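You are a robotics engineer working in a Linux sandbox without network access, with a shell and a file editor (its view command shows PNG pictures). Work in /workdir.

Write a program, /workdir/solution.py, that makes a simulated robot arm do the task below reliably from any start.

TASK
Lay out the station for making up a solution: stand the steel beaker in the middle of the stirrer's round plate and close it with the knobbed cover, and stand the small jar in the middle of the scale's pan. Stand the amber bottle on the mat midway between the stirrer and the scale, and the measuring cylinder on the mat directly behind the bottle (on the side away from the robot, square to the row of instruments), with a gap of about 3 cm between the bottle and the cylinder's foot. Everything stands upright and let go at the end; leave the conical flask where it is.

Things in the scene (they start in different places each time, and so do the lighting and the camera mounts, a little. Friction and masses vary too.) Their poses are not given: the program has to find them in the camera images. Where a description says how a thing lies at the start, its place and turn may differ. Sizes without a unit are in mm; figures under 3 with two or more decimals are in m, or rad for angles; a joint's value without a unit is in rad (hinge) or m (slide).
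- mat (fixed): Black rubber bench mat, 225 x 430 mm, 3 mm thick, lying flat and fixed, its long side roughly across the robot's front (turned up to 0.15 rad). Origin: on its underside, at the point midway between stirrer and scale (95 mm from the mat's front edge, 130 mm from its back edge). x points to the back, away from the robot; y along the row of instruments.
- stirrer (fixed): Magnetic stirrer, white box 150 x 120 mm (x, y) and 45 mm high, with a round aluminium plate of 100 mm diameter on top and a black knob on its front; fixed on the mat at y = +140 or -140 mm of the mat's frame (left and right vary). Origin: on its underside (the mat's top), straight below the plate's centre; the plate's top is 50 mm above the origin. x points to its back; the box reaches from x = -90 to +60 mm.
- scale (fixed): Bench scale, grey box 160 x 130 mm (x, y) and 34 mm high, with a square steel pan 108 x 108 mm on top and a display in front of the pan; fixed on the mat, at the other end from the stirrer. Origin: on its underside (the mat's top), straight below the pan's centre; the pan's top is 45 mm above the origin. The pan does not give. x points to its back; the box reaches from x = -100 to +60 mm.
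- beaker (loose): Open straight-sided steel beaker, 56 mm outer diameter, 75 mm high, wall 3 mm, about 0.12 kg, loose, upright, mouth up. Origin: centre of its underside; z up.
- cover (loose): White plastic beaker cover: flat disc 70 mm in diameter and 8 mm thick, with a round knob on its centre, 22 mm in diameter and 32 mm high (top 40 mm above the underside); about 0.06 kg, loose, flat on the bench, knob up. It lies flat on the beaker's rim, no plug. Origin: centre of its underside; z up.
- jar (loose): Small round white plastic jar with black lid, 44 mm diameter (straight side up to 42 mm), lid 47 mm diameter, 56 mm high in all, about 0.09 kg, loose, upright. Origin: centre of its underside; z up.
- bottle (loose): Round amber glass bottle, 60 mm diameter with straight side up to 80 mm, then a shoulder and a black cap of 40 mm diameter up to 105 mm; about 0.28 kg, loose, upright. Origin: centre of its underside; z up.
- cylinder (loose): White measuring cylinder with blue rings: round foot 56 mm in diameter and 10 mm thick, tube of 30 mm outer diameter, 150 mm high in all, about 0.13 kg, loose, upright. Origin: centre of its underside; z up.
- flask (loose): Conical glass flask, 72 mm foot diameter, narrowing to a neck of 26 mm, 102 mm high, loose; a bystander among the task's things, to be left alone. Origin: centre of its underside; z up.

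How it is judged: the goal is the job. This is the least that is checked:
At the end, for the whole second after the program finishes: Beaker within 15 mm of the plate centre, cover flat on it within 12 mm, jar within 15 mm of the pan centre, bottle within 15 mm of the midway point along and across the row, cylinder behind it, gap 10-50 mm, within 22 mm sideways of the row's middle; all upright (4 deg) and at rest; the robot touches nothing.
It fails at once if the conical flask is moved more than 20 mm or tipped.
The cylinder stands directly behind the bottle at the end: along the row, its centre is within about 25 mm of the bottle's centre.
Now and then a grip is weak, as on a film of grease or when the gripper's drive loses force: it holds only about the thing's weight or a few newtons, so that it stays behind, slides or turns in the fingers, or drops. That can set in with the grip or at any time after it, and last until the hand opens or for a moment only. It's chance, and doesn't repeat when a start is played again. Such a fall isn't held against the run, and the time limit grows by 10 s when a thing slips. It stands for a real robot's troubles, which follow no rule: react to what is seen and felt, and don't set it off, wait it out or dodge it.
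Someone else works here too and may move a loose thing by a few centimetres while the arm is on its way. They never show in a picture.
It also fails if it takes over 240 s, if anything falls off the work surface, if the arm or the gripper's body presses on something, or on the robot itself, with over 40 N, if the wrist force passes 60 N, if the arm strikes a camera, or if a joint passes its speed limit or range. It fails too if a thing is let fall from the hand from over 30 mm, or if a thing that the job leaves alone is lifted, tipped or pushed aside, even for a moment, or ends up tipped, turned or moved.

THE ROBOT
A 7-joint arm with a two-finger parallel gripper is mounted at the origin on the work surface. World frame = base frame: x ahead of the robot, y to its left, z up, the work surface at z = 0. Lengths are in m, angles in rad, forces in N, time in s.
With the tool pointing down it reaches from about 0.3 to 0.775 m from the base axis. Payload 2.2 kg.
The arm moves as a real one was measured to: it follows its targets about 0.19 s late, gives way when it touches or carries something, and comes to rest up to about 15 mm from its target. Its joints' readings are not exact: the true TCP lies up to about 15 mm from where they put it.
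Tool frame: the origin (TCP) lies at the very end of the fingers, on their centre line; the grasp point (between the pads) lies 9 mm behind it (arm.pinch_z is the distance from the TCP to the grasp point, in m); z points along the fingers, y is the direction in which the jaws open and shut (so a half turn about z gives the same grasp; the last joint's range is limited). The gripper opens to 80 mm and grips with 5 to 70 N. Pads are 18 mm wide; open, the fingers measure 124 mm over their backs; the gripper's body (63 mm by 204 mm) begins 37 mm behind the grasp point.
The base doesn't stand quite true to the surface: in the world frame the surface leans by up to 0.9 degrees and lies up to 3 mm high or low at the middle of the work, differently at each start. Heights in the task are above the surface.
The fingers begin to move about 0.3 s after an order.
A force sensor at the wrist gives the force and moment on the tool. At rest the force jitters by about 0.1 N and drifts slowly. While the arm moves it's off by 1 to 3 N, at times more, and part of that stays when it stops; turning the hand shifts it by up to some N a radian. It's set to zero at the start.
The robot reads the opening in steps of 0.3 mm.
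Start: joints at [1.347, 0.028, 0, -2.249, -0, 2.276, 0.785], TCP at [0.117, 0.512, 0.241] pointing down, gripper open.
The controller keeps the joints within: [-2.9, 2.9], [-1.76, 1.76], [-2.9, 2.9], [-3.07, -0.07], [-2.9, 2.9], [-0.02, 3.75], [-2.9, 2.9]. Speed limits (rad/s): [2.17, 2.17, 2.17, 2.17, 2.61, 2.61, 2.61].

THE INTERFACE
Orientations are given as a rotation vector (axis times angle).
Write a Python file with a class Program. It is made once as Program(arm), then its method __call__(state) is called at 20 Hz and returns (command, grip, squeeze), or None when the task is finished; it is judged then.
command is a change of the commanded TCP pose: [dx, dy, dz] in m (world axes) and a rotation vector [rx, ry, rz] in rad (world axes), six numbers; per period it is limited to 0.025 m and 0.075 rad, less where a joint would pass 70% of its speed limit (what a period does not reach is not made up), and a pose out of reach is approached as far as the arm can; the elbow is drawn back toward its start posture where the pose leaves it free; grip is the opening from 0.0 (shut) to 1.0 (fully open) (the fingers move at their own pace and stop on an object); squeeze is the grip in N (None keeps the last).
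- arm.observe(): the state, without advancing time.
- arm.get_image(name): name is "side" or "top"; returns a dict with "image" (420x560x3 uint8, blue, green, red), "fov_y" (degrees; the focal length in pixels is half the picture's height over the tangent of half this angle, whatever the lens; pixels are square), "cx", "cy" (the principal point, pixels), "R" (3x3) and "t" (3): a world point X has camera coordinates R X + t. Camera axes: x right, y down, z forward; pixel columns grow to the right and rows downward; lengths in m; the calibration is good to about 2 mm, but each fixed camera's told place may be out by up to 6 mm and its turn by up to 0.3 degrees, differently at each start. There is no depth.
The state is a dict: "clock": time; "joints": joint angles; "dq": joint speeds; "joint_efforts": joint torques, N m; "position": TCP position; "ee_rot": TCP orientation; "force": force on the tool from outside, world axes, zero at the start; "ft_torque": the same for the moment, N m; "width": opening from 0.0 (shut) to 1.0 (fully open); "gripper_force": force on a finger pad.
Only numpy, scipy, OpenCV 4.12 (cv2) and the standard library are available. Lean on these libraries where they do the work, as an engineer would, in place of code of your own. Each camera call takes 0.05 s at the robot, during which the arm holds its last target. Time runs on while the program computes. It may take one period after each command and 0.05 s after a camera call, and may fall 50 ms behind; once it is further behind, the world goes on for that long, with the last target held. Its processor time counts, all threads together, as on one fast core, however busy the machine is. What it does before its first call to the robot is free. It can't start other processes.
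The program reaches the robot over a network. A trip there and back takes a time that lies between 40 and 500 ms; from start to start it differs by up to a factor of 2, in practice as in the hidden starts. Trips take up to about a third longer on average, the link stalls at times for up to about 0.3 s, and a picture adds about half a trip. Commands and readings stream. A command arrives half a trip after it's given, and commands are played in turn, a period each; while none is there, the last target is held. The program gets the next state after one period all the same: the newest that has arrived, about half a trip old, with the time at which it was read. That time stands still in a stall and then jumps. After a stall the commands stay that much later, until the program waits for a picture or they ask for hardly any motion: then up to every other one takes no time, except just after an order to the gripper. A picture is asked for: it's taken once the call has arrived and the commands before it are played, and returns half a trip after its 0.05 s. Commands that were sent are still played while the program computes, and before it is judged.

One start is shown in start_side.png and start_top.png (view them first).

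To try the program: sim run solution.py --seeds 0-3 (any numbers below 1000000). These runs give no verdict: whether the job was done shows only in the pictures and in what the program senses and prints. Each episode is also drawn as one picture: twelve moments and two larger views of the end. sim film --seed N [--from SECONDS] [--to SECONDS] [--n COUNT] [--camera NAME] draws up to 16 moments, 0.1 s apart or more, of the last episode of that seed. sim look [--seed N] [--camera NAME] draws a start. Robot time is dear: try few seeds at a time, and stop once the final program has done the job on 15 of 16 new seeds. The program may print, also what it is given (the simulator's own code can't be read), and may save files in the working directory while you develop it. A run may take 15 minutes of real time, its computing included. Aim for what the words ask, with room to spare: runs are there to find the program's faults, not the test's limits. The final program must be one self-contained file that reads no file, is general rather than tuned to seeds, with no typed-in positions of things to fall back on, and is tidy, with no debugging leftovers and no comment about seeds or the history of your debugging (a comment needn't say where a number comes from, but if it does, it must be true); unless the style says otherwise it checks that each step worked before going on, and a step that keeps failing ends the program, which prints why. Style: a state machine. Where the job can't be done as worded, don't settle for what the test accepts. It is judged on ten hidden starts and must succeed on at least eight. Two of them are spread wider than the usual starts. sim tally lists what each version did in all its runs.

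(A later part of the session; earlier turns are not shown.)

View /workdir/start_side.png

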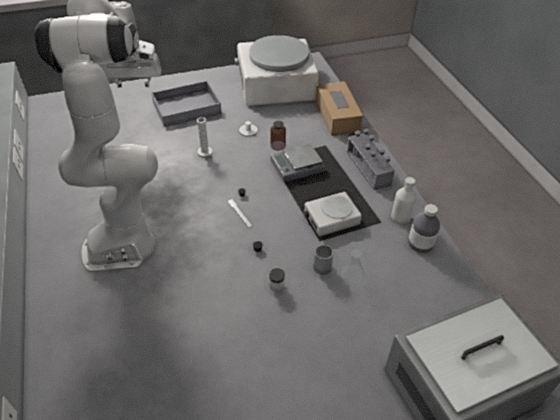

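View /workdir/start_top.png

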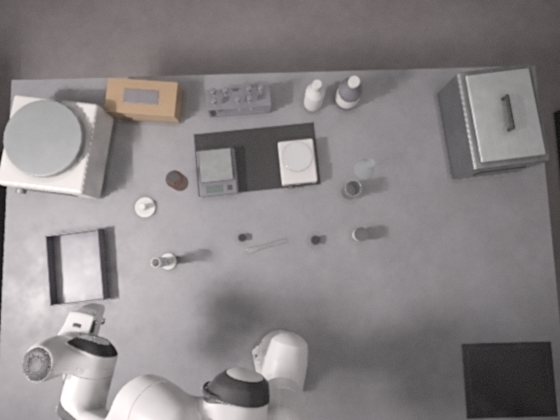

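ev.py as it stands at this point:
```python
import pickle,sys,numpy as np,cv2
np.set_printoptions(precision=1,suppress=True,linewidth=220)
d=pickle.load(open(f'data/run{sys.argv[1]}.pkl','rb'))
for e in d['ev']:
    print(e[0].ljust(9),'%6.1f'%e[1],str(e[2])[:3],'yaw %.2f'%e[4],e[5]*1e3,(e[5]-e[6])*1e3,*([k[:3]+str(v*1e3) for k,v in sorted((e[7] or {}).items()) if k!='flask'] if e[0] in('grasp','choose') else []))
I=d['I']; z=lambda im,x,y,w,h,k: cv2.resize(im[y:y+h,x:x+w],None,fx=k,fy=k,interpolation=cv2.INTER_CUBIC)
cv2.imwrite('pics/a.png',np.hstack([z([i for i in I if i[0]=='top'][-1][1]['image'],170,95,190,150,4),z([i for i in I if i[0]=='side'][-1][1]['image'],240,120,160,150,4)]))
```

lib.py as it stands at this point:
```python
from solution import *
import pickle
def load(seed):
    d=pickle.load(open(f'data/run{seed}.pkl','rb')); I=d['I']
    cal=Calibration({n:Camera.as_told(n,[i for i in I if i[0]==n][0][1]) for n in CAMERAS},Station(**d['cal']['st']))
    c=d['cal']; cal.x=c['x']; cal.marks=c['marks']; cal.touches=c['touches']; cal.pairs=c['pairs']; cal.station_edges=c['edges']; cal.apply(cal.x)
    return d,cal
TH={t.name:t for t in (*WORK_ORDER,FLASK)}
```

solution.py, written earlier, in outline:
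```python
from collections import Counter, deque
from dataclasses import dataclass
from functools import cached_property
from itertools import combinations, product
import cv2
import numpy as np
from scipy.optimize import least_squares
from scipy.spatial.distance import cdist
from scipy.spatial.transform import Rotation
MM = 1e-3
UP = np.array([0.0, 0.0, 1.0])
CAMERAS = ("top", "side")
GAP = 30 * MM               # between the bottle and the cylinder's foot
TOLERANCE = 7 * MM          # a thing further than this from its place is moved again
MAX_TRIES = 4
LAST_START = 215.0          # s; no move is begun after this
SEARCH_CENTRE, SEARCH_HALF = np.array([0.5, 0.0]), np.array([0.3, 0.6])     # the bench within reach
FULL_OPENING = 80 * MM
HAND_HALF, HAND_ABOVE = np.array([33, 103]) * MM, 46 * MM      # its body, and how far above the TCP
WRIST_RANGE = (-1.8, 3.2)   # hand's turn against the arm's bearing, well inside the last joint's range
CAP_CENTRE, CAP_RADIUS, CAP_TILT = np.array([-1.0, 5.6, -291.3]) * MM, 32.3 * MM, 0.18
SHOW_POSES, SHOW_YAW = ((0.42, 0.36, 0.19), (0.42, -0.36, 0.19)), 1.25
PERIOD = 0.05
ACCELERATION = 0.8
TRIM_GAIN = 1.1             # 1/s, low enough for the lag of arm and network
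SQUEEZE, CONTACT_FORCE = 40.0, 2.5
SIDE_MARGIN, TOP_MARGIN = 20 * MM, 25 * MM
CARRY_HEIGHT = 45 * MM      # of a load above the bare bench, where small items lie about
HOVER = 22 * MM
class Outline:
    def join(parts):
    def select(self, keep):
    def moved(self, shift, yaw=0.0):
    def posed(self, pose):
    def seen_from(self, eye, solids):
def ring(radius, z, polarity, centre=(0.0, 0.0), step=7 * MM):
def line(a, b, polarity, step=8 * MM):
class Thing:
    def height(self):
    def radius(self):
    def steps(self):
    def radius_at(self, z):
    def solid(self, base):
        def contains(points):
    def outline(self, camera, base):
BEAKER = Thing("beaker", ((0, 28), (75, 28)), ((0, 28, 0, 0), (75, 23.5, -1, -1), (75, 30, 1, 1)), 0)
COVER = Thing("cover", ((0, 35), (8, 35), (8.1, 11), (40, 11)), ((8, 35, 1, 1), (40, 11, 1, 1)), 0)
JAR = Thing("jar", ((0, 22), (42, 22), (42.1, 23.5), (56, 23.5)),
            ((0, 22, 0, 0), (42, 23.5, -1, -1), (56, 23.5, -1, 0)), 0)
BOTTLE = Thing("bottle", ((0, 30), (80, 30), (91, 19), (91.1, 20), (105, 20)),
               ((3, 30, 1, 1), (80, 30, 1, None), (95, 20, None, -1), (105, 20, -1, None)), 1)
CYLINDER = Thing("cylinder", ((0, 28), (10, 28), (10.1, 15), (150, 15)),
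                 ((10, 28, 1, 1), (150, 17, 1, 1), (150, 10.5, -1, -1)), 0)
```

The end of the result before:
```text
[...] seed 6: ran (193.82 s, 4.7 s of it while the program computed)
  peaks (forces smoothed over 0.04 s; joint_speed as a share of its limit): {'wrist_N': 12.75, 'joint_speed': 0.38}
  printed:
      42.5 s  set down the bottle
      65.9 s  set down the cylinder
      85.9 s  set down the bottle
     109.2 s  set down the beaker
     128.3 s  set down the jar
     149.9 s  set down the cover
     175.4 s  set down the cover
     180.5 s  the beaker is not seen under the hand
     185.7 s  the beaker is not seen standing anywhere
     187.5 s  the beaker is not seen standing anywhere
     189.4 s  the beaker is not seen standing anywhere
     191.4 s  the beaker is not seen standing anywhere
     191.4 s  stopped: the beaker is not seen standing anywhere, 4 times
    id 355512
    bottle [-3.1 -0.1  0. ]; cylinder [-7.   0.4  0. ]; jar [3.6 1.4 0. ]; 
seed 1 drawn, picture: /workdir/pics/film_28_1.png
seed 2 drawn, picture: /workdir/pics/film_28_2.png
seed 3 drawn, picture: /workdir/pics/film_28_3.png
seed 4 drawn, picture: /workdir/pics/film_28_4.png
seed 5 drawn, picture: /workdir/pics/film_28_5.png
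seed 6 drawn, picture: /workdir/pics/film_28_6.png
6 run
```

```bash
cd /workdir; for s in 1 3 6; do echo == $s; python3 ev.py $s | grep -E '^(grasp|choose|release)' | cut -c1-210; done
```

View /workdir/pics/a.png

```text
== 1
choose      17.8 Non yaw 1.25 [ 417.3 -355.1  190.2] [-2.7  4.9  0.2] bea[ 527.5 -294.4    0. ] bot[ 575.7 -375.1    0. ] cov[424.6 231.3   0. ] cyl[ 358.4 -247.     0. ] jar[544.4 280.8   0. ]
grasp       21.8 bot yaw 1.03 [ 574.3 -373.2  136.9] [-1.3  1.9  1.9] bea[ 527.9 -295.     0. ] bot[ 576.1 -375.8    0. ] cov[424.9 230.9   0. ] cyl[ 358.7 -247.6    0. ] jar[544.8 280.5   0. ]
release     38.0 bot yaw 1.14 [621.1 -16.1  93.2] [-6.6  0.1 13.7]
choose      39.8 bot yaw 1.14 [632.1 -18.6 112.3] [  4.4  -2.5 -20.7] bea[ 528.  -295.1    0. ] bot[626.2 -16.    3. ] cov[425.  230.9   0. ] cyl[ 358.8 -247.7    0. ] jar[544.9 280.5   0. ]
grasp       44.1 cyl yaw 1.30 [ 360.7 -248.7  179.3] [ 1.9 -1.  -0.7] bea[ 528.3 -295.3    0. ] bot[619.8 -16.4   3. ] cov[425.3 231.1   0. ] cyl[ 359.  -247.8    0. ] jar[545.2 280.7   0. ]
release     59.0 cyl yaw 0.39 [707.5  -5.6 118.7] [ 0.3  0.2 16.4]
choose      60.8 cyl yaw 0.39 [711.8  -8.6 160. ] [  4.7  -2.8 -18. ] bea[ 528.4 -295.3    0. ] bot[619.9 -17.2   3. ] cov[425.4 231.1   0. ] cyl[707.8  -5.8   3. ] jar[545.3 280.7   0. ]
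grasp       63.7 bot yaw 0.62 [618.9 -18.4 138.9] [-1.  -1.2  0.9] bea[ 528.4 -295.3    0. ] bot[619.8 -17.3   3. ] cov[425.4 231.1   0. ] cyl[707.8  -5.8   3. ] jar[545.3 280.7   0. ]
release     74.2 bot yaw 0.35 [626.2 -15.7  93.6] [-2.   0.5 10.4]
choose      76.1 bot yaw 0.35 [634.5 -17.5 112.5] [  6.4  -1.3 -20.5] bea[ 528.4 -295.3    0. ] bot[629.6 -15.6   3. ] cov[425.4 231.1   0. ] cyl[707.8  -5.8   3. ] jar[545.3 280.7   0. ]
grasp       79.0 cyl yaw 0.39 [706.4  -7.7 183.4] [-1.4 -1.9  0.4] bea[ 528.4 -295.3    0. ] bot[626.3 -15.1   3. ] cov[425.4 231.2   0. ] cyl[705.5  -4.2   3. ] jar[545.3 280.7   0. ]
release     90.6 cyl yaw 0.30 [712.1  -3.9 120.1] [-1.6 -0.1  9. ]
choose      92.4 cyl yaw 0.30 [718.6  -3.9 158.4] [  4.9  -0.1 -19.6] bea[ 528.5 -295.3    0. ] bot[626.5 -15.1   3. ] cov[425.5 231.2   0. ] cyl[714.   -3.8   3. ] jar[545.4 280.8   0. ]
grasp       96.3 bea yaw 1.11 [ 526.5 -294.3  104.7] [-2.   1.  -0.3] bea[ 528.5 -295.3    0. ] bot[626.5 -15.1   3. ] cov[425.5 231.2   0. ] cyl[714.1  -3.8   3. ] jar[545.4 280.8   0. ]
release    107.7 bea yaw 1.07 [ 645.1 -154.9   95.4] [-1.3  0.1 10.7]
choose     109.4 bea yaw 1.07 [ 651.3 -156.8  130.2] [  4.9  -1.8 -22.8] bea[ 647.  -155.5   53. ] bot[626.5 -15.2   3. ] cov[425.5 231.2   0. ] cyl[714.1  -3.8   3. ] jar[545.5 280.8   0. ]
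grasp      114.1 jar yaw 1.27 [544.5 278.1  88.3] [-1.  -2.7  2.3] bea[ 646.2 -154.9   53. ] bot[626.7 -15.3   3. ] cov[425.5 231.    0. ] cyl[713.   -3.5   3. ] jar[545.4 280.6   0. ]
release    124.6 jar yaw 1.19 [607.8 122.3  70.8] [-2.3 -0.2 10.7]
choose     126.4 jar yaw 1.19 [616.5 123.2 107.2] [  6.4   0.6 -21.8] bea[ 646.1 -155.    53. ] bot[626.2 -15.5   3. ] cov[425.5 231.1   0. ] cyl[713.1  -3.4   3. ] jar[610.7 123.   48. ]
grasp      130.0 cov yaw 1.34 [423.4 228.   70.7] [-2.1 -3.1  0.7] bea[ 646.1 -155.    53. ] bot[626.3 -15.3   3. ] cov[425.5 231.1   0. ] cyl[712.9  -3.4   3. ] jar[612.  124.2  48. ]
release    142.7 cov yaw 1.07 [ 640.8 -154.9  145. ] [-4.   1.1 10.9]
choose     144.4 cov yaw 1.07 [ 649.1 -155.9  170. ] [  4.3   0.1 -23. ] bea[ 644.8 -156.    53. ] bot[626.4 -15.2   3. ] cov[ 643.3 -155.7  128. ] cyl[713.   -3.4   3. ] jar[612.9 124.8  48. ]
choose     149.7 cov yaw 1.35 [118.5 508.7 241.8] [ 1.1 -3.4 -0.2] bea[ 644.8 -156.    53. ] bot[629.7 -16.3   3. ] cov[ 643.3 -153.4  128. ] cyl[712.6  -3.6   3. ] jar[611.2 123.2  48. ]
== 3
choose      17.9 Non yaw 1.25 [ 417.3 -354.3  191.6] [-2.7  5.7  1.6] bea[ 340.8 -275.9    0. ] bot[660.5 285.5   0. ] cov[ 571.3 -405.2    0. ] cyl[525.7 319.5   0. ] jar[ 380.4 -359.8    0. ]
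grasp       24.3 bot yaw 0.75 [661.3 285.9 135.1] [0.9 0.4 0.1] bea[ 328.7 -255.1    0. ] bot[660.8 285.8   0. ] cov[ 571.7 -405.2    0. ] cyl[526.  319.8   0. ] jar[ 380.7 -359.8    0. ]
release     39.9 bot yaw 1.11 [590.6 -98.4  90.8] [-5.4  1.4 14.1]
choose      41.7 bot yaw 1.11 [ 601.2 -100.6  108.3] [  5.2  -0.8 -24.7] bea[ 328.7 -255.     0. ] bot[595.4 -99.6   3. ] cov[ 571.9 -405.1    0. ] cyl[526.  319.9   0. ] jar[ 380.8 -359.8    0. ]
grasp       45.7 cyl yaw 1.27 [526.1 317.4 180.1] [ 0.1 -2.6  0.1] bea[ 328.7 -254.8    0. ] bot[586.8 -98.2   3. ] cov[ 571.8 -405.1    0. ] cyl[526.  320.1   0. ] jar[ 380.7 -359.7    0. ]
release     60.3 cyl yaw 1.06 [674.2 -95.1 118.4] [-0.7  0.6 13.5]
choose      62.2 cyl yaw 1.06 [679.7 -95.7 140.1] [  4.9   0.  -37.9] bea[ 328.6 -254.9    0. ] bot[586.9 -97.5   3. ] cov[ 571.6 -405.     0. ] cyl[674.4 -96.    3. ] jar[ 380.5 -359.6    0. ]
grasp       65.2 bot yaw 0.42 [584.9 -98.9 138.7] [-2.  -1.5  0.7] bea[ 328.4 -254.8    0. ] bot[586.5 -97.5   3. ] cov[ 571.6 -404.9    0. ] cyl[674.4 -96.    3. ] jar[ 380.5 -359.6    0. ]
release     81.3 bot yaw 0.15 [591.7 -99.   92.7] [-4.1  0.5  8.1]
choose      83.1 bot yaw 0.15 [600.3 -99.9 114.1] [  4.5  -0.3 -18.9] bea[ 328.4 -254.9    0. ] bot[593.1 -99.2   3. ] cov[ 571.6 -404.9    0. ] cyl[674.4 -95.9   3. ] jar[ 380.5 -359.5    0. ]
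grasp       88.0 bea yaw 1.30 [ 326.1 -252.7  106.3] [-2.3  2.2  1.3] bea[ 328.1 -255.1    0. ] bot[590.4 -98.7   3. ] cov[ 571.4 -405.1    0. ] cyl[672.6 -91.8   3. ] jar[ 380.3 -359.7    0. ]
release    100.0 bea yaw 1.05 [ 596.  -238.9   98.5] [-2.4  0.7 10.9]
choose     101.7 bea yaw 1.05 [ 603.6 -241.5  133.7] [  5.2  -2.  -19.3] bea[ 598.7 -239.9   53. ] bot[590.5 -98.6   3. ] cov[ 571.5 -404.9    0. ] cyl[672.6 -91.7   3. ] jar[ 380.3 -359.6    0. ]
grasp      105.0 cyl yaw 1.06 [671.4 -91.1 183.7] [-1.3  0.6  0.7] bea[ 598.3 -237.    53. ] bot[590.8 -98.5   3. ] cov[ 571.5 -404.8    0. ] cyl[672.9 -91.1   3. ] jar[ 380.4 -359.5    0. ]
release    116.8 cyl yaw 0.88 [677.8 -96.1 119.3] [-1.1  0.8  9.7]
choose     118.6 cyl yaw 0.88 [684.8 -97.8 150.1] [  5.9  -0.9 -27.9] bea[ 598.3 -236.7   53. ] bot[590.9 -98.6   3. ] cov[ 571.5 -404.8    0. ] cyl[679.7 -96.2   3. ] jar[ 380.3 -359.4    0. ]
grasp      123.1 jar yaw 1.20 [ 378.5 -356.7   87.5] [-1.8  2.7  1.5] bea[ 598.4 -236.8   53. ] bot[590.6 -99.    3. ] cov[ 571.4 -404.9    0. ] cyl[676.  -97.1   3. ] jar[ 380.2 -359.6    0. ]
release    136.0 jar yaw 1.16 [590.2  40.2  72.2] [-2.2 -0.1 11.4]
choose     137.8 jar yaw 1.16 [599.5  38.4 106.4] [  7.   -2.  -22.6] bea[ 598.5 -236.6   53. ] bot[589.9 -99.4   3. ] cov[ 571.3 -405.     0. ] cyl[675.7 -97.1   3. ] jar[592.9  40.7  48. ]
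grasp      143.2 cov yaw 0.99 [ 570.5 -404.    71.5] [-0.8  1.   1.5] bea[ 598.6 -236.5   53. ] bot[590.  -99.3   3. ] cov[ 571.4 -404.9    0. ] cyl[675.8 -97.1   3. ] jar[593.   40.8  48. ]
release    154.9 cov yaw 1.05 [ 595.1 -235.3  145.4] [-3.5  1.1 15. ]
choose     156.6 cov yaw 1.05 [ 602.6 -238.8  169.5] [  4.1  -2.4 -23.5] bea[ 598.5 -236.4   53. ] bot[589.9 -99.3   3. ] cov[ 595.6 -235.3  128. ] cyl[675.7 -97.    3. ] jar[592.6  46.4  48. ]
choose     162.2 cov yaw 1.35 [118.6 508.5 241.7] [ 1.3 -3.6 -0.3] bea[ 598.5 -236.4   53. ] bot[592.9 -99.6   3. ] cov[ 593.9 -234.1  128. ] cyl[675.7 -96.9   3. ] jar[592.2  44.2  48. ]
== 6
choose      19.8 Non yaw 1.25 [ 420.5 -359.2  186. ] [ 0.5  0.8 -4. ] bea[523.8 298.4   0. ] bot[ 636.8 -285.1    0. ] cov[ 492.4 -421.3    0. ] cyl[334.5 291.3   0. ] jar[ 375.  -347.2    0. ]
grasp       24.7 bot yaw 1.04 [ 636.1 -285.1  136.3] [-0.7  0.   1.3] bea[523.9 298.4   0. ] bot[ 637.  -285.1    0. ] cov[ 492.6 -421.4    0. ] cyl[334.6 291.3   0. ] jar[ 375.2 -347.3    0. ]
release     40.6 bot yaw 1.21 [553.1  15.3  95.6] [-7.6 -0.3 15.4]
choose      42.5 bot yaw 1.21 [563.8  13.3 102.9] [  3.1  -2.3 -30.1] bea[523.9 298.4   0. ] bot[558.5  15.6   3. ] cov[ 492.6 -421.5    0. ] cyl[334.7 291.2   0. ] jar[ 375.2 -347.4    0. ]
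grasp       47.5 cyl yaw 1.42 [336.2 292.6 178.9] [ 1.5  1.4 -1.1] bea[523.9 298.4   0. ] bot[550.7  13.7   3. ] cov[ 492.5 -421.5    0. ] cyl[334.6 291.3   0. ] jar[ 375.1 -347.4    0. ]
release     63.9 cyl yaw 1.16 [639.3  11.7 115.8] [ 0.1  0.5 15.4]
choose      65.9 cyl yaw 1.16 [644.5  11.7 144.4] [  5.3   0.5 -33.6] bea[523.8 298.4   0. ] bot[551.2  14.3   3. ] cov[ 492.4 -421.5    0. ] cyl[639.8  10.9   3. ] jar[ 375.  -347.4    0. ]
grasp       69.4 bot yaw 0.44 [549.8  12.8 138.7] [-1.4 -1.5  0.7] bea[523.8 298.4   0. ] bot[550.9  14.2   3. ] cov[ 492.4 -421.5    0. ] cyl[639.7  10.9   3. ] jar[ 375.  -347.4    0. ]
release     84.1 bot yaw 0.08 [556.4  15.3  93.4] [-4.2 -0.3 10.5]
choose      85.9 bot yaw 0.08 [562.9  15.4 101.1] [  2.3  -0.2 -31.9] bea[523.8 298.4   0. ] bot[558.   15.4   3. ] cov[ 492.4 -421.5    0. ] cyl[639.8  10.8   3. ] jar[ 375.  -347.4    0. ]
grasp       92.6 bea yaw 1.91 [523.5 296.7 106.6] [-0.3 -1.6  1.6] bea[524.  298.7   0. ] bot[555.9  15.8   3. ] cov[ 492.6 -421.3    0. ] cyl[638.1  11.4   3. ] jar[ 375.2 -347.2    0. ]
release    107.2 bea yaw 1.25 [561.9 154.8  93.9] [-3.6 -0.9 19.2]
choose     109.2 bea yaw 1.25 [571.  156.8 116.5] [  5.4   1.1 -36.5] bea[567.1 156.1  53. ] bot[555.8  15.7   3. ] cov[ 492.5 -421.3    0. ] cyl[638.5  12.3   3. ] jar[ 375.1 -347.2    0. ]
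grasp      114.5 jar yaw 1.27 [ 374.7 -345.2   87.9] [-0.5  2.   1.9] bea[566.9 156.   53. ] bot[555.6  16.    3. ] cov[ 492.3 -421.5    0. ] cyl[637.8  12.6   3. ] jar[ 374.9 -347.4    0. ]
release    126.3 jar yaw 1.18 [ 553.8 -124.3   70.8] [-1.8  0.  12.4]
choose     128.3 jar yaw 1.18 [ 561.3 -128.    96.2] [  5.7  -3.7 -32.8] bea[566.9 156.   53. ] bot[555.6  16.    3. ] cov[ 492.3 -421.5    0. ] cyl[637.8  12.6   3. ] jar[ 556.6 -124.9   48. ]
grasp      133.2 cov yaw 1.11 [ 492.3 -420.1   71.1] [0.  1.4 1.1] bea[567.  156.1  53. ] bot[555.7  16.1   3. ] cov[ 492.4 -421.3    0. ] cyl[639.4  15.3   3. ] jar[ 556.7 -124.8   48. ]
release    147.9 cov yaw 1.24 [568.2 169.2 147.5] [-3.5 -0.4 14.9]
choose     149.9 cov yaw 1.24 [574.  167.4 149.8] [  2.4  -2.2 -43.2] bea[571.7 169.6  53. ] bot[555.5  15.6   3. ] cov[572.  169.9 128. ] cyl[638.4  12.8   3. ] jar[ 558.3 -119.4   48. ]
grasp      153.4 cov yaw 1.24 [574.2 170.8 199.4] [2.2 0.9 1.4] bea[571.7 169.7  53. ] bot[555.4  15.7   3. ] cov[570.6 171.4 128. ] cyl[638.3  12.7   3. ] jar[ 558.5 -119.2   48. ]
release    173.4 cov yaw 1.11 [ 493.3 -420.    13.3] [ 0.3 -0.4 11.2]
choose     175.4 cov yaw 1.11 [ 501.3 -425.3   37.3] [  8.4  -5.7 -27.7] bea[571.8 169.7  53. ] bot[555.5  15.8   3. ] cov[ 494.6 -421.1    0. ] cyl[639.4  15.1   3. ] jar[ 558.6 -119.2   48. ]
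```

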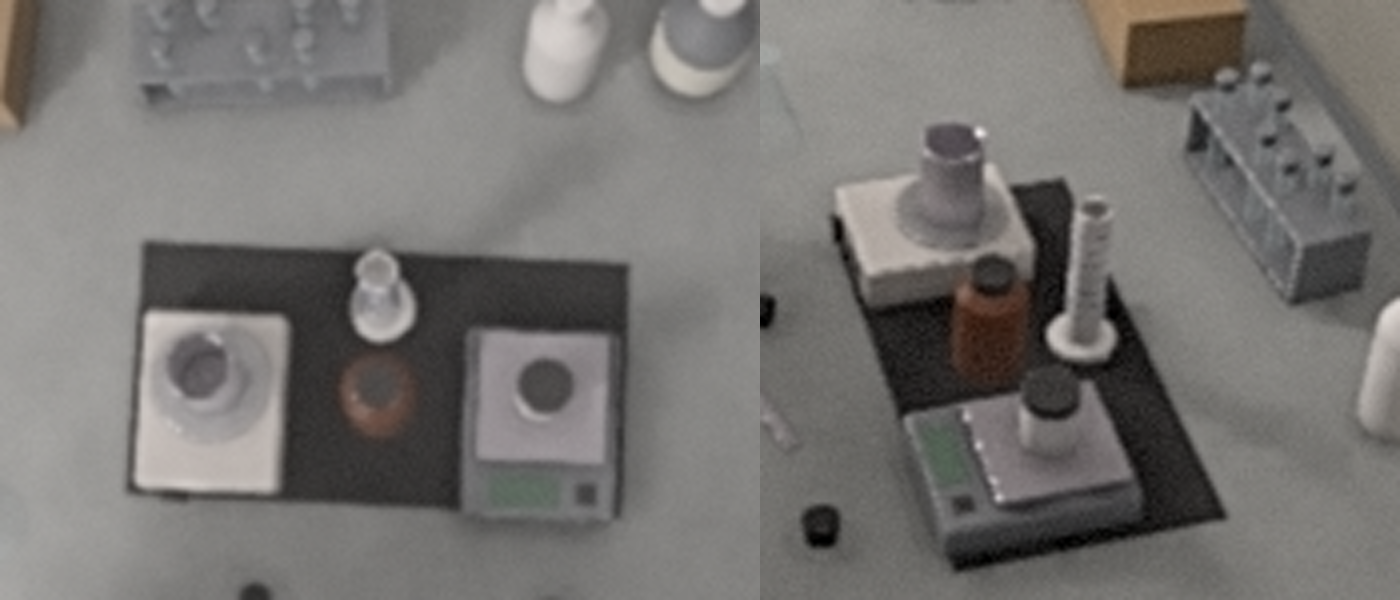

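```bash
cd /workdir; cat > a8.py <<'E'
import pickle,numpy as np,sys
np.set_printoptions(precision=1,suppress=True,linewidth=220)
for s in sys.argv[1:]:
    d=pickle.load(open(f'data/run{s}.pkl','rb')); T=d['T']
    for a,b in zip(d['ev'],d['ev'][1:]):
        if a[0]=='set_down':
            t=[x for x in T if a[1]<x['clock']<=b[1]+.3]; z=np.array([x['tcp'][2] for x in t]); r=np.array([np.hypot(*x['tcp'][:2])-np.hypot(*x['target'][:2]) for x in t])
            tg=np.array([(x['tcp'][0]*x['target'][1]-x['tcp'][1]*x['target'][0])/np.hypot(*x['tcp'][:2]) for x in t])
            zz=z-z[-3]; idx=[np.argmax(zz<h*1e-3) for h in (20,18,15,12,9,6,3,.7)]
            print(s,a[2][:3],'r=%.2f'%np.hypot(*a[5][:2]),'dur %.1f'%(b[1]-a[1]),r[idx]*1e3,'tang %.1f'%(tg[idx[-1]]*1e3),'end %.1f'%(r[-1]*1e3))
E
python3 a8.py 1 3 5 6
cat > t7.py <<'E'
from lib import *
import solution as S
np.set_printoptions(precision=2,suppress=True,linewidth=200)
D=[]
for s in range(0,7):
    d,cal=load(s); sc=Scene(cal)
    e=[e for e in d['ev'] if e[0]=='grasp' and e[2]=='cover'][0]
    for k,v in e[7].items():
        if k!='beaker': sc.assume(TH[k],v)
    P={n:Picture([[i for i in d['I'] if i[0]==n and i[2]['clock']<=e[1]+.01][-1][1]['image']]) for n in CAMERAS}
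    D.append((sc,P,sc.goal(BEAKER)))
crops=[np.vstack([cv2.resize(cv2.getRectSubPix(P[n].grey,(50,50),tuple(sc.calibration.cameras[n].project(b+UP*.04))),None,fx=4,fy=4,interpolation=cv2.INTER_CUBIC) for n in CAMERAS]) for sc,P,b in D]
cv2.imwrite('pics/a.png',np.hstack(crops).clip(0,255).astype(np.uint8))
B=[]
for s in range(16):
    d=pickle.load(open(f'data/s{s}.pkl','rb'))
    C={n:Camera.as_told(n,d[n][0]) for n in CAMERAS};P={n:Picture([d[n][0]['image']]) for n in CAMERAS}
    cal=Calibration(C,find_station(P['top'],C['top'])[1]); cal.register(P); sc=Scene(cal); m=sc.survey(P); b=sc.position(BEAKER); del sc.sightings[BEAKER]; B.append((sc,P,b))
for rings,fl in [(BEAKER.rings,0),(((0,28,0,0),(75,24,-1,-1),(75,30,0,0)),0),(((0,28,0,0),(75,24,-1,-1)),0),(((0,28,0,0),(75,25,-1,-1)),0),(((0,28,-1,-1),(75,24,-1,-1)),-1),(((0,28,-1,-1),(75,24,-1,-1),(75,30,None,0)),-1),(((0,28,-1,-1),(75,24,-1,-1),(75,28,None,0)),0)]:
    th=Thing('b',BEAKER.profile,rings,fl); print(rings,fl)
    for name,X in(('plate',D),('bench',B)):
        for n in CAMERAS:
            o=[]
            for sc,P,b in X:
                s_,x=sc.search_near(th,{n:P[n]},b,.066); o.append((s_,np.linalg.norm(x-b)*1e3))
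            o=np.array(o); print('   ',name,n,*((o[:,0],o[:,1].round()) if X is D else (o[:,0].min().round(2),o[:,0].mean().round(2),o[:,1].max().round())))
E
export OMP_NUM_THREADS=1 OPENBLAS_NUM_THREADS=1; python3 t7.py
```

View /workdir/pics/a.png

```text
1 bot r=0.63 dur 5.4 [-2.5 -5.  -6.2 -6.6 -6.7 -6.8 -6.9 -6.9] tang -0.1 end -6.4
1 cyl r=0.71 dur 4.2 [-1.9 -1.9 -0.2 -0.2 -0.1 -0.1 -0.1  0. ] tang -0.1 end 0.5
1 bot r=0.63 dur 2.2 [ 0.  -0.7 -2.  -2.4 -2.7 -2.8 -2.9 -2.9] tang -0.4 end -1.7
1 cyl r=0.71 dur 2.1 [ 0.3  0.  -0.8 -1.8 -2.5 -2.6 -2.6 -2.6] tang 0.2 end -1.0
1 bea r=0.66 dur 3.0 [-1.4 -1.6 -2.3 -2.7 -3.1 -3.5 -3.7 -3.7] tang 0.4 end 0.1
1 jar r=0.62 dur 2.3 [-1.5 -2.  -3.3 -4.3 -4.9 -5.3 -5.4 -5.1] tang -0.2 end -0.7
1 cov r=0.66 dur 2.5 [ 0.2 -0.5 -1.4 -2.1 -3.  -3.8 -4.5 -4.7] tang -0.0 end -2.9
3 bot r=0.61 dur 5.8 [-3.6 -4.6 -5.3 -5.4 -5.7 -5.8 -5.9 -6. ] tang -0.1 end -5.4
3 cyl r=0.68 dur 4.1 [-0.9 -1.  -0.9 -0.9 -0.9 -0.9 -1.  -1. ] tang 0.2 end -0.6
3 bot r=0.61 dur 5.0 [-0.8 -1.9 -3.1 -3.6 -3.7 -3.9 -4.1 -4.3] tang 0.2 end -4.1
3 bea r=0.64 dur 2.8 [-1.8 -1.8 -2.3 -3.  -3.5 -4.2 -4.4 -4.3] tang 0.3 end -1.1
3 cyl r=0.69 dur 2.3 [ 0.3 -0.5 -1.1 -2.  -2.2 -2.2 -2.2 -1.9] tang -0.4 end -1.0
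3 jar r=0.59 dur 3.0 [-1.8 -0.9 -2.  -2.8 -3.7 -3.9 -4.3 -4.3] tang -0.1 end -0.6
3 cov r=0.64 dur 2.6 [-0.6 -1.5 -3.4 -4.5 -4.8 -4.7 -4.6 -4.5] tang 0.3 end -3.2
5 bot r=0.58 dur 2.6 [ 0.5 -0.1 -0.4 -0.5 -0.6 -0.7 -0.9 -0.9] tang -0.1 end -0.5
5 cyl r=0.67 dur 2.5 [-0.1 -0.6 -0.8 -0.7 -0.7 -0.6 -0.5 -0.5] tang 0.0 end -0.2
5 bea r=0.63 dur 2.2 [ 0.2  0.3 -1.1 -2.3 -3.4 -4.3 -5.1 -5.2] tang 0.5 end -1.3
5 jar r=0.57 dur 2.5 [-1.7 -1.3 -2.3 -3.  -3.5 -4.  -4.2 -4. ] tang 0.3 end -2.2
5 cov r=0.63 dur 3.4 [ 0.2  0.2  1.  -0.2 -1.  -1.4 -2.3 -3. ] tang 0.1 end -2.9
6 bot r=0.56 dur 5.4 [ 2.6 -3.  -6.  -7.1 -7.4 -7.5 -7.7 -7.7] tang -0.2 end -7.6
6 cyl r=0.64 dur 3.0 [-0.3 -0.3 -0.3 -0.3 -0.3 -0.3 -0.1 -0.1] tang 0.1 end 0.3
6 bot r=0.56 dur 5.2 [-0.8 -2.1 -3.7 -3.8 -3.9 -4.1 -4.3 -4.4] tang 0.2 end -4.0
6 bea r=0.59 dur 3.1 [-5.9 -6.4 -6.4 -6.5 -6.7 -6.7 -6.7 -6.6] tang -0.0 end -1.4
6 jar r=0.57 dur 3.2 [-1.2 -1.6 -2.5 -2.7 -3.2 -3.6 -3.9 -3.7] tang 0.4 end -0.2
6 cov r=0.59 dur 3.9 [-2.4 -2.4 -1.4 -2.4 -3.2 -4.1 -4.7 -4.9] tang -0.2 end -2.2
6 cov r=0.65 dur 2.5 [-0.9 -1.4 -1.5 -1.6 -1.7 -1.6 -1.5 -1.2] tang 0.1 end 0.7
((0, 28, 0, 0), (75, 23.5, -1, -1), (75, 30, 1, 1)) 0
    plate top [0.19 0.32 0.3  0.31 0.33 0.32 0.26] [3. 2. 2. 5. 2. 2. 4.]
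    plate side [0.21 0.46 0.1  0.13 0.44 0.07 0.18] [25.  0. 56. 72.  2. 46.  3.]
    bench top 0.29 0.34 2.0
    bench side 0.33 0.44 3.0
((0, 28, 0, 0), (75, 24, -1, -1), (75, 30, 0, 0)) 0
    plate top [0.22 0.39 0.43 0.37 0.4  0.4  0.4 ] [5. 3. 3. 5. 2. 1. 5.]
    plate side [0.21 0.43 0.16 0.19 0.42 0.12 0.21] [25.  2. 57. 72.  2. 47.  4.]
    bench top 0.28 0.35 79.0
    bench side 0.34 0.43 5.0
((0, 28, 0, 0), (75, 24, -1, -1)) 0
    plate top [0.24 0.55 0.5  0.5  0.55 0.51 0.45] [1. 3. 2. 5. 2. 2. 3.]
    plate side [0.22 0.45 0.19 0.18 0.49 0.14 0.27] [61.  2. 56. 66.  2. 47.  5.]
    bench top 0.36 0.45 4.0
    bench side 0.4 0.51 5.0
((0, 28, 0, 0), (75, 25, -1, -1)) 0
    plate top [0.23 0.53 0.49 0.46 0.53 0.48 0.45] [3. 3. 3. 5. 2. 2. 4.]
    plate side [0.23 0.4  0.19 0.17 0.43 0.13 0.25] [60.  3. 56. 60.  3. 49.  4.]
    bench top 0.33 0.39 69.0
    bench side 0.37 0.46 5.0
((0, 28, -1, -1), (75, 24, -1, -1)) -1
    plate top [0.21 0.49 0.37 0.47 0.54 0.51 0.38] [28.  2.  2.  5.  2.  2.  2.]
    plate side [0.18 0.41 0.18 0.15 0.47 0.12 0.21] [21.  2. 57. 74.  2.  3.  5.]
    bench top 0.35 0.44 4.0
    bench side 0.4 0.5 5.0
((0, 28, -1, -1), (75, 24, -1, -1), (75, 30, None, 0)) -1
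    plate top [0.21 0.49 0.37 0.47 0.54 0.51 0.38] [28.  2.  2.  5.  2.  2.  2.]
    plate side [0.19 0.41 0.16 0.18 0.41 0.09 0.17] [25.  2. 57. 72.  2. 80.  4.]
    bench top 0.35 0.44 4.0
    bench side 0.34 0.42 5.0
((0, 28, -1, -1), (75, 24, -1, -1), (75, 28, None, 0)) 0
    plate top [0.21 0.49 0.37 0.49 0.54 0.51 0.38] [28.  2.  2.  5.  2.  2.  2.]
    plate side [0.22 0.4  0.18 0.18 0.41 0.12 0.2 ] [26.  2. 59. 72.  3.  9.  8.]
    bench top 0.35 0.44 4.0
    bench side 0.34 0.43 6.0
```

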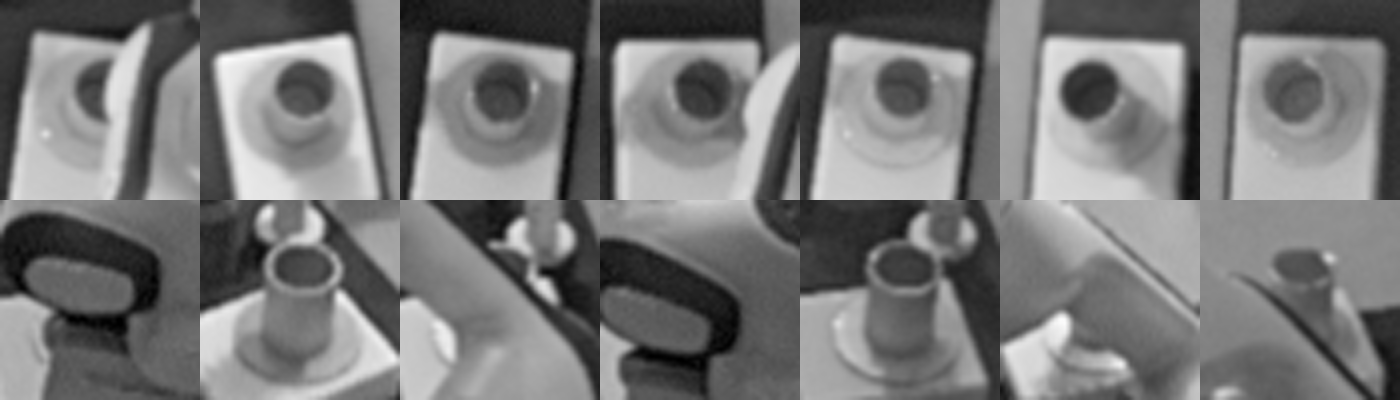

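```bash
cd /workdir; python3 - <<'E'
import pickle,numpy as np
np.set_printoptions(precision=1,suppress=True,linewidth=220)
d=pickle.load(open('data/run6.pkl','rb'))
for t in [t for t in d['T'] if 31.5<t['clock']<42][::4]: print(round(t['clock'],2),t['cur'],t['target']*1e3,(t['tcp']-t['target'])*1e3,t['force'],(t['joints']*1e3)[[1,3,5]])
E
```

```text
31.54 carry [560.7  15.6 118.7] [ 2.8 -1.1 34.4] [-0.7  0.  -3.5] [  287.  -2135.2  2404.1]
31.75 carry [560.7  15.6 115.3] [ 0.5  1.1 34.8] [-0.5  0.1 -2.7] [  285.2 -2149.   2421.2]
31.95 carry [560.7  15.6 115.3] [-2.5 -0.7 20. ] [-0.9 -0.1 -3. ] [  304.9 -2168.   2464.6]
32.12 carry [560.7  15.6 115.3] [-3.8 -0.7  2. ] [-0.1  0.4 -3.8] [  339.2 -2172.8  2500.7]
32.34 carry [560.7  15.6 115.3] [-4.6 -0.4 -6.2] [-0.4  0.  -3.6] [  355.6 -2172.8  2513.4]
32.55 carry [560.7  15.6 115.3] [-4.3 -0.5 -6.2] [-0.2 -0.1 -3.2] [  355.6 -2172.8  2514.8]
32.73 carry [560.7  15.6 115.3] [-4.3 -0.7 -6.3] [-0.   0.1 -3.2] [  355.6 -2172.8  2515. ]
32.95 carry [560.7  15.6 115.3] [-4.3 -1.  -6.3] [-0.1  0.4 -3. ] [  355.6 -2172.8  2515.2]
33.13 carry [560.7  15.6 115.3] [-4.1 -1.1 -6.3] [-0.3  0.3 -3.3] [  355.6 -2172.4  2515.2]
33.34 carry [560.7  15.6 115.3] [-3.  -1.  -5.4] [-0.3  0.1 -3.1] [  355.6 -2170.   2515.2]
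33.54 carry [560.7  15.6 115.3] [-1.5 -1.  -4.4] [ 0.1  0.1 -3.1] [  355.6 -2167.   2515.2]
33.74 carry [560.7  15.6 115.3] [-0.1 -0.8 -3.3] [-0.3  0.1 -3. ] [  355.6 -2164.   2515.2]
33.94 carry [560.7  15.6 115.3] [ 1.2 -0.7 -2.3] [ 0.1  0.1 -2.8] [  355.6 -2161.3  2515.2]
34.15 carry [560.7  15.6 115.3] [ 2.  -0.6 -1.7] [ 0.  -0.1 -3.1] [  355.6 -2159.6  2515.2]
35.38 set_down [560.7  15.5 115.3] [ 2.6 -0.5 -1.2] [ 0.1  0.2 -3.2] [  355.6 -2158.2  2515.2]
35.56 set_down [560.7  15.5 115.3] [ 2.6 -0.5 -1.2] [ 0.1  0.2 -3.3] [  355.6 -2158.2  2515.2]
35.77 set_down [560.7  15.5 115.3] [ 2.6 -0.5 -1.2] [-0.   0.1 -3.3] [  355.6 -2158.2  2515.2]
35.93 set_down [560.7  15.5 115.3] [ 2.6 -0.6 -1.2] [-0.1  0.  -3.4] [  355.6 -2158.2  2515.2]
36.14 set_down [560.7  15.5 115.3] [ 2.6 -0.6 -1.3] [ 0.   0.2 -3.2] [  355.6 -2158.2  2515.2]
36.37 set_down [560.7  15.5 115.3] [ 2.6 -0.7 -1.3] [-0.1 -0.1 -3.3] [  355.6 -2158.2  2515.2]
36.4 set_down [560.7  15.5 115.3] [ 2.6 -0.7 -1.3] [ 0.1  0.1 -3.5] [  355.6 -2158.2  2515.2]
36.76 set_down [560.7  15.5 115.3] [ 2.7 -0.6 -1.2] [ 0.  -0.  -3.4] [  355.4 -2158.2  2515.2]
36.96 set_down [560.7  15.5 115.3] [ 2.7 -0.5 -0.9] [ 0.1  0.  -3.4] [  354.9 -2158.2  2515.2]
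37.15 set_down [560.7  15.5 115.3] [ 2.8 -0.5 -0.8] [ 0.1 -0.  -3.3] [  354.6 -2158.2  2515.2]
37.37 set_down [560.7  15.5 115.3] [ 2.9 -0.5 -0.6] [ 0.  -0.1 -3.6] [  354.2 -2158.2  2515.2]
37.56 set_down [560.7  15.5 115.3] [ 3.  -0.4 -0.3] [-0.1 -0.2 -3.4] [  353.7 -2158.2  2515.2]
37.77 set_down [560.7  15.5 115.3] [ 3.1 -0.3  0. ] [-0.1  0.1 -3.7] [  353.2 -2158.2  2515.2]
37.97 set_down [560.7  15.5 115.3] [ 3.2 -0.2  0.2] [-0.  -0.  -3.3] [  352.8 -2158.2  2515.2]
38.11 set_down [560.7  15.5 115.3] [ 3.2 -0.1  0.4] [ 0.1 -0.1 -3.4] [  352.5 -2158.2  2515.2]
38.38 set_down [560.7  15.5 115.3] [ 3.3 -0.   0.5] [ 0.1 -0.  -3.6] [  352.2 -2158.2  2515.2]
38.58 set_down [560.7  15.5 115.3] [3.  0.1 0.5] [-0.1 -0.1 -3.3] [  351.8 -2158.9  2515.2]
38.75 set_down [560.7  15.5 113.8] [2.4 0.1 1.9] [ 0.1 -0.3 -3.3] [  350.7 -2160.7  2515.2]
38.97 set_down [560.7  15.5 107.8] [1.4 0.1 7.9] [-0.3  0.2 -3.4] [  348.8 -2163.7  2515.2]
39.16 set_down [560.7  15.5 101.8] [ 0.6  0.1 13.8] [-0.2  0.2 -3. ] [  347.3 -2166.1  2515.2]
39.38 set_down [560.7  15.5  95.8] [-0.8  0.  19. ] [-0.2  0.1 -3.1] [  346.7 -2169.1  2515.2]
39.57 set_down [560.7  15.5  91.6] [-3.9 -0.1 20.8] [-0.   0.  -3.3] [  346.7 -2175.5  2515.2]
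39.77 set_down [560.7  15.5  89.2] [-6.5 -0.2 20.6] [-0.3 -0.  -3.3] [  347.5 -2182.6  2520. ]
39.92 set_down [560.7  15.5  86.8] [-7.3 -0.2 19.4] [ 0.2  0.2 -3.1] [  353.2 -2185.8  2529.4]
40.16 set_down [560.7  15.5  84.4] [-7.6 -0.1 15.5] [-0.  -0.1 -2.8] [  366.3 -2186.2  2542.1]
40.36 set_down [560.7  15.5  82. ] [-7.7 -0.1 15. ] [-0.   0.1 -3.1] [  372.3 -2186.2  2548. ]
40.57 release [560.7  15.5  81.8] [-7.6 -0.3 13.7] [-1.8 -0.1 -0.4] [  375.4 -2186.2  2551.5]
40.75 release [560.7  15.5  81.8] [-7.6 -0.2 13.7] [-1.7  0.1 -0.4] [  375.4 -2186.2  2551.5]
40.98 release [560.7  15.5  81.8] [-7.5 -0.3 13.7] [-2.9  0.   1.9] [  375.7 -2185.8  2551.5]
41.14 release [560.7  15.5  81.8] [-7.4 -0.  13.8] [-3.2 -0.1  1.4] [  375.8 -2185.4  2551.5]
41.37 release [560.7  15.5  81.8] [-5.5 -0.  14.1] [-0.1  0.1  0. ] [  377.9 -2181.8  2553.9]
41.58 release [560.7  15.5  81.8] [-2.4  0.1 14.2] [-0.4 -0.2 -0. ] [  383.4 -2173.2  2554.6]
41.77 release [560.7  15.5  93.4] [-2.   0.1  2.3] [-0.2 -0.   0. ] [  385.1 -2171.6  2554.6]
41.97 release [560.7  15.5 116.1] [ -2.    0.1 -20.5] [-0.2  0.   0.2] [  385.2 -2171.6  2554.6]
```

```bash
cd /workdir; cat > a9.py <<'E'
from solution import *
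import pickle,glob
np.set_printoptions(precision=1,suppress=True,linewidth=220)
def jac(q):
    T=forward(q); J=[]
    for i in range(7):
        U=forward(q+1e-5*np.eye(7)[i]); J.append(np.r_[U[:3,3]-T[:3,3],Rotation.from_matrix(U[:3,:3]@T[:3,:3].T).as_rotvec()]/1e-5)
    return np.array(J).T
def dq(l):
    e=np.r_[l['cmd']-l['position'],(Rotation.from_rotvec(l['cr'])*Rotation.from_rotvec(l['ee_rot']).inv()).as_rotvec()]
    return np.linalg.pinv(jac(l['joints']))@e*1e3
log,_=pickle.load(open('data/e1_221641.pkl','rb'))
for i in range(30,len(log)):
    if np.allclose(log[i]['cmd'],log[i-30]['cmd']) and np.allclose(log[i]['cr'],log[i-30]['cr']) and i%12==0: print(round(log[i]['clock'],1),dq(log[i]),(log[i]['joints']-log[i-28]['joints'])*1e3)
for f in glob.glob('data/e2*')[:2]:
  log,shots=pickle.load(open(f,'rb')); i=shots[2]['i']; print()
  for k in range(i-105,i-15,5): print(round(log[k]['clock'],1),log[k]['cmd']*1e3,dq(log[k]),(log[k]['joints']-log[k-5]['joints'])*4e3)
E
python3 a9.py
```

```text
3.8 [-1.8 10.9  2.8 12.7  8.8 -0.3 -8.1] [-173.7  105.9   60.9  108.9   27.2    0.  -182.2]
5.4 [ 0.5  9.8  0.8 11.8 -0.8 -0.  -1.4] [-86.1   0.1  90.8   3.3  -0.   -0.   -0. ]
6.0 [ 2.1  9.2 -0.5 11.4 -7.5  0.2  3.2] [-73.1   0.   74.3   1.6   0.   -0.   -0. ]
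12.2 [  5.6   8.6  -1.7  10.8 -10.6   0.4  22.6] [-34.9   0.   37.4  -0.   -0.    0.  113.8]
12.8 [  5.9   8.5  -2.1  10.8 -12.4   0.5  23.2] [-41.1   0.   43.6  -0.   -0.   -0.    5.4]
13.4 [  6.5   8.2  -2.6  10.8 -15.3   0.6  24.4] [-39.6  -0.   40.4   0.   -1.1   0.    3.8]
19.1 [-0.8 10.1  1.  10.4  4.7  5.  -4.1] [-90.4   4.3  97.8   5.   -0.    0.   -0.3]
19.6 [ 0.1  9.6  0.2 10.1 -0.4  5.1 -0.5] [-75.6  -0.   76.    1.3   0.    0.    0. ]
24.8 [  0.3   8.4  -1.    8.7 -11.    5.3  -7.5] [  -9.2    0.     9.2    0.    -1.5   -0.  -230.9]
26.7 [  0.3   8.4  -1.    8.7 -10.9   5.3  -6.9] [ 0.  -0.  -0.  -0.  -0.  -0.  -6.3]
27.3 [  0.7   8.4  -0.7   8.7 -10.8   5.3  -6.2] [ 0.   0.  -0.8  0.  -0.   0.  -1.5]
33.8 [  2.3   8.1  -3.3  16.4  -7.6 -21.4  19. ] [-140.6   32.6  105.6   39.9    5.9   -0.    82.9]
34.4 [  2.8   7.7  -4.   16.1 -10.7 -21.3  20.1] [-99.5  -0.  103.4   3.1  -0.    0.   11.5]
35.0 [  3.5   7.1  -4.6  15.6 -13.8 -21.1  21.5] [-72.1   0.   73.8   1.7  -3.2  -0.    7.3]
41.3 [  4.1   6.4  -4.5  15.  -14.4 -20.9  23. ] [-36.1  -0.   38.7   0.   -0.    0.   33.1]
41.9 [  4.4   6.2  -4.8  15.  -16.1 -20.8  23.7] [-45.2  -0.   46.4  -0.   -1.3   0.    4.7]
48.7 [-11.4   2.6   7.9  11.2  32.7 -25.1 -37.9] [ 84.3   0.  -84.6  11.4  58.8 -15.6 -84.4]
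49.3 [-11.1   1.4   7.8  10.5  32.6 -25.1 -37.5] [ 97.4  -0.  -98.2   7.4  25.8 -11.5 -17.3]
54.9 [ 32.    7.4 -15.2  -5.   -2.2  27.9  21.3] [ 104.    13.1 -116.4   -7.2 -304.9    9.1  312.1]
55.5 [ 31.6   6.8 -14.9  -5.6  -1.5  27.9  20.9] [ -56.8    0.8   26.7   -9.  -176.7    1.9  148.2]
56.1 [ 32.    5.8 -15.4  -6.3  -1.1  27.8  20.5] [ -49.9   -0.    27.1   -8.5 -142.9    3.6  120.2]
61.1 [ 401.5  154.1 -174.    56.8  112.2 -112.2  173.1] [ 223.8   71.  -136.1   -0.1  -11.9  -13.6  142.3]
61.7 [ 399.6  152.7 -172.3   56.4  112.  -111.9  172.6] [ -0.   -0.   -7.   -0.  -47.1  -0.   48.2]
62.3 [ 394.5  148.9 -167.7   55.3  111.2 -111.1  171.1] [  0.   -0.   -8.6   0.  -58.3   0.   50.5]

6.0 [593.2  38.   98.8] [-26.  146.1  29.9 -17.9  73.3 158.5 -50.6] [-75.3  98.6 107.7  14.    8.3   9.5  -1.6]
6.3 [593.2  38.   80. ] [-27.5 123.5  30.7  -6.3  61.  131.9 -45.6] [-107.9  258.9  125.7   -0.    43.3  238.1  -16.5]
6.5 [593.2  38.   80. ] [-21.   46.1  22.4   7.8  35.2  47.5 -29.8] [-119.6  333.1  131.8   -0.    38.9  318.   -24.7]
6.8 [593.2  38.   80. ] [-15.5   6.1  15.4   9.3  22.1  11.5 -21.7] [-82.7 158.3  89.    0.    1.6 143.1  -0.8]
7.0 [593.2  38.   80. ] [-10.5   4.9  10.7   5.4  14.2  11.3 -16.5] [-56.9   2.2  55.5  14.9   0.    2.6   0. ]
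7.3 [593.2  38.   80. ] [ -6.2   4.4   6.4   4.2   7.2  11.6 -11.8] [-50.5  -0.   50.5   4.7   0.    0.    0. ]
7.5 [593.2  38.   77. ] [-3.2 10.3  3.5  4.4  2.3 17.5 -8.5] [-44.1   0.   44.3   1.6  -0.   -0.    0. ]
7.8 [593.2  38.   74. ] [-1.5 16.3  2.2  4.9  0.4 23.1 -6. ] [-32.9   0.   32.4   1.2  -7.7   0.6  -0. ]
8.0 [593.2  38.   71. ] [-0.  22.1  1.1  5.5  0.  27.8 -1.8] [-42.4  -0.   41.3  -0.  -23.9   5.2   0. ]
8.3 [593.2  38.   68. ] [ 1.3 25.7  0.2  6.3 -0.1 29.8  2.1] [-38.5  10.   37.1   0.  -22.5  15.1  -0. ]
8.5 [593.2  38.   65. ] [ 2.5 25.5 -0.8  7.4 -0.2 28.8  5.7] [-34.5  25.4  34.1  -0.  -20.9  26.8   0. ]
8.8 [593.2  38.   62. ] [ 3.4 26.1 -1.6  8.5 -0.2 28.5  8.6] [-28.9  22.6  28.5  -0.  -17.9  23.7  -0. ]
9.0 [593.2  38.   59. ] [ 4.4 26.8 -2.4  9.7 -0.1 27.9 11.3] [-27.9  23.   27.3   0.  -17.7  24.4   0.8]
9.3 [593.2  38.   56. ] [ 4.5 27.3 -2.5 10.9 -0.1 27.3 11.9] [-24.6  23.6  24.8   0.  -18.4  24.6  10. ]
9.5 [593.2  38.   53. ] [ 4.5 28.  -2.6 12.2  0.  26.8 11.8] [-21.1  22.9  21.5   0.  -16.7  23.8  11.2]
9.8 [593.2  38.   50. ] [ 4.4 28.8 -2.5 13.7  0.2 26.3 11.7] [-19.1  23.   19.3  -0.  -15.3  23.6  10.4]
10.0 [593.2  38.   47. ] [ 4.4 29.7 -2.5 15.1  0.3 25.7 11.6] [-17.1  23.1  17.3   0.  -13.9  23.6   9.5]
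10.3 [593.2  38.   44. ] [ 4.3 30.3 -2.5 16.2  0.4 25.4 11.5] [-15.4  24.   15.5   2.  -12.7  22.3   8.7]

5.9 [605.9 132.8  98.8] [-23.2 137.4  27.5 -15.3  59.  149.9 -38.1] [-64.7 111.6  98.8  24.1   1.    9.2  -4.6]
6.2 [605.9 132.8  80. ] [-24.2 108.1  26.6  -1.5  47.8 114.6 -34.5] [-96.9 284.3 118.2   0.   21.5 262.4  -0. ]
6.4 [605.9 132.8  80. ] [-19.   38.   20.4  10.2  29.9  38.8 -25.4] [-94.7 300.5 104.   -0.   11.9 286.   -2. ]
6.7 [605.9 132.8  80. ] [-14.    6.5  14.5  11.2  19.5  10.6 -19.2] [-66.2 124.7  71.2   0.1  -0.  112.5  -0. ]
6.9 [605.9 132.8  80. ] [ -9.9   6.1  10.6   6.8  13.3  10.8 -15.2] [-43.7   0.   43.7  17.5   0.    0.1   0. ]
7.2 [605.9 132.8  80. ] [ -6.2   5.8   6.8   5.8   7.4  11.1 -11.3] [-40.8  -0.   41.8   3.5   0.   -0.   -0. ]
7.4 [605.9 132.8  77. ] [-3.5 11.5  4.2  6.3  3.2 16.6 -8.6] [-35.6   0.   36.5   1.1  -0.    0.    0. ]
7.7 [605.9 132.8  74. ] [-1.2 17.2  2.1  6.8 -0.1 22.1 -5.6] [-35.2  -0.   36.    0.8  -5.5   0.   -0. ]
7.9 [605.9 132.8  71. ] [ 0.1 22.8  1.1  7.5 -0.5 26.9 -2.2] [-33.3   0.7  33.1   0.  -19.4   3.3  -0. ]
8.2 [605.9 132.8  68. ] [ 1.2 25.   0.3  8.4 -0.6 27.8  1. ] [-29.8  14.9  29.7  -0.  -19.2  18.   -0. ]
8.4 [605.9 132.8  65. ] [ 2.2 24.3 -0.6  9.5 -0.6 26.3  4.2] [-29.4  26.5  29.8  -0.  -19.8  27.2  -0. ]
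8.7 [605.9 132.8  62. ] [ 3.1 25.  -1.3 10.6 -0.5 26.   6.8] [-23.8  21.6  24.1   0.1 -16.3  22.6   0. ]
8.9 [605.9 132.8  59. ] [ 3.6 26.8 -1.7 11.7 -0.3 26.7  8.7] [-17.4  17.1  17.5  -0.  -12.   17.9   0. ]
9.2 [605.9 132.8  56. ] [ 4.5 26.7 -2.5 13.  -0.3 25.3 11.2] [-22.7  25.5  22.9  -0.  -15.8  26.3  -0. ]
9.4 [605.9 132.8  53. ] [ 4.8 27.4 -2.8 14.4 -0.1 24.8 12.2] [-17.2  22.   17.5   0.  -13.3  22.4   4.2]
9.7 [605.9 132.8  50. ] [ 4.8 28.6 -2.7 15.8  0.  24.6 12.2] [-14.   20.5  14.7   0.  -12.2  20.9   7.7]
9.9 [605.9 132.8  47. ] [ 4.7 29.3 -2.7 17.1  0.1 24.2 12.1] [-13.5  22.3  14.1   0.8 -12.   21.8   7.9]
10.2 [605.9 132.8  44. ] [ 4.7 29.2 -2.7 17.4  0.3 23.9 12. ] [-13.   26.1  13.4   5.2 -11.5  21.2   7.7]
```

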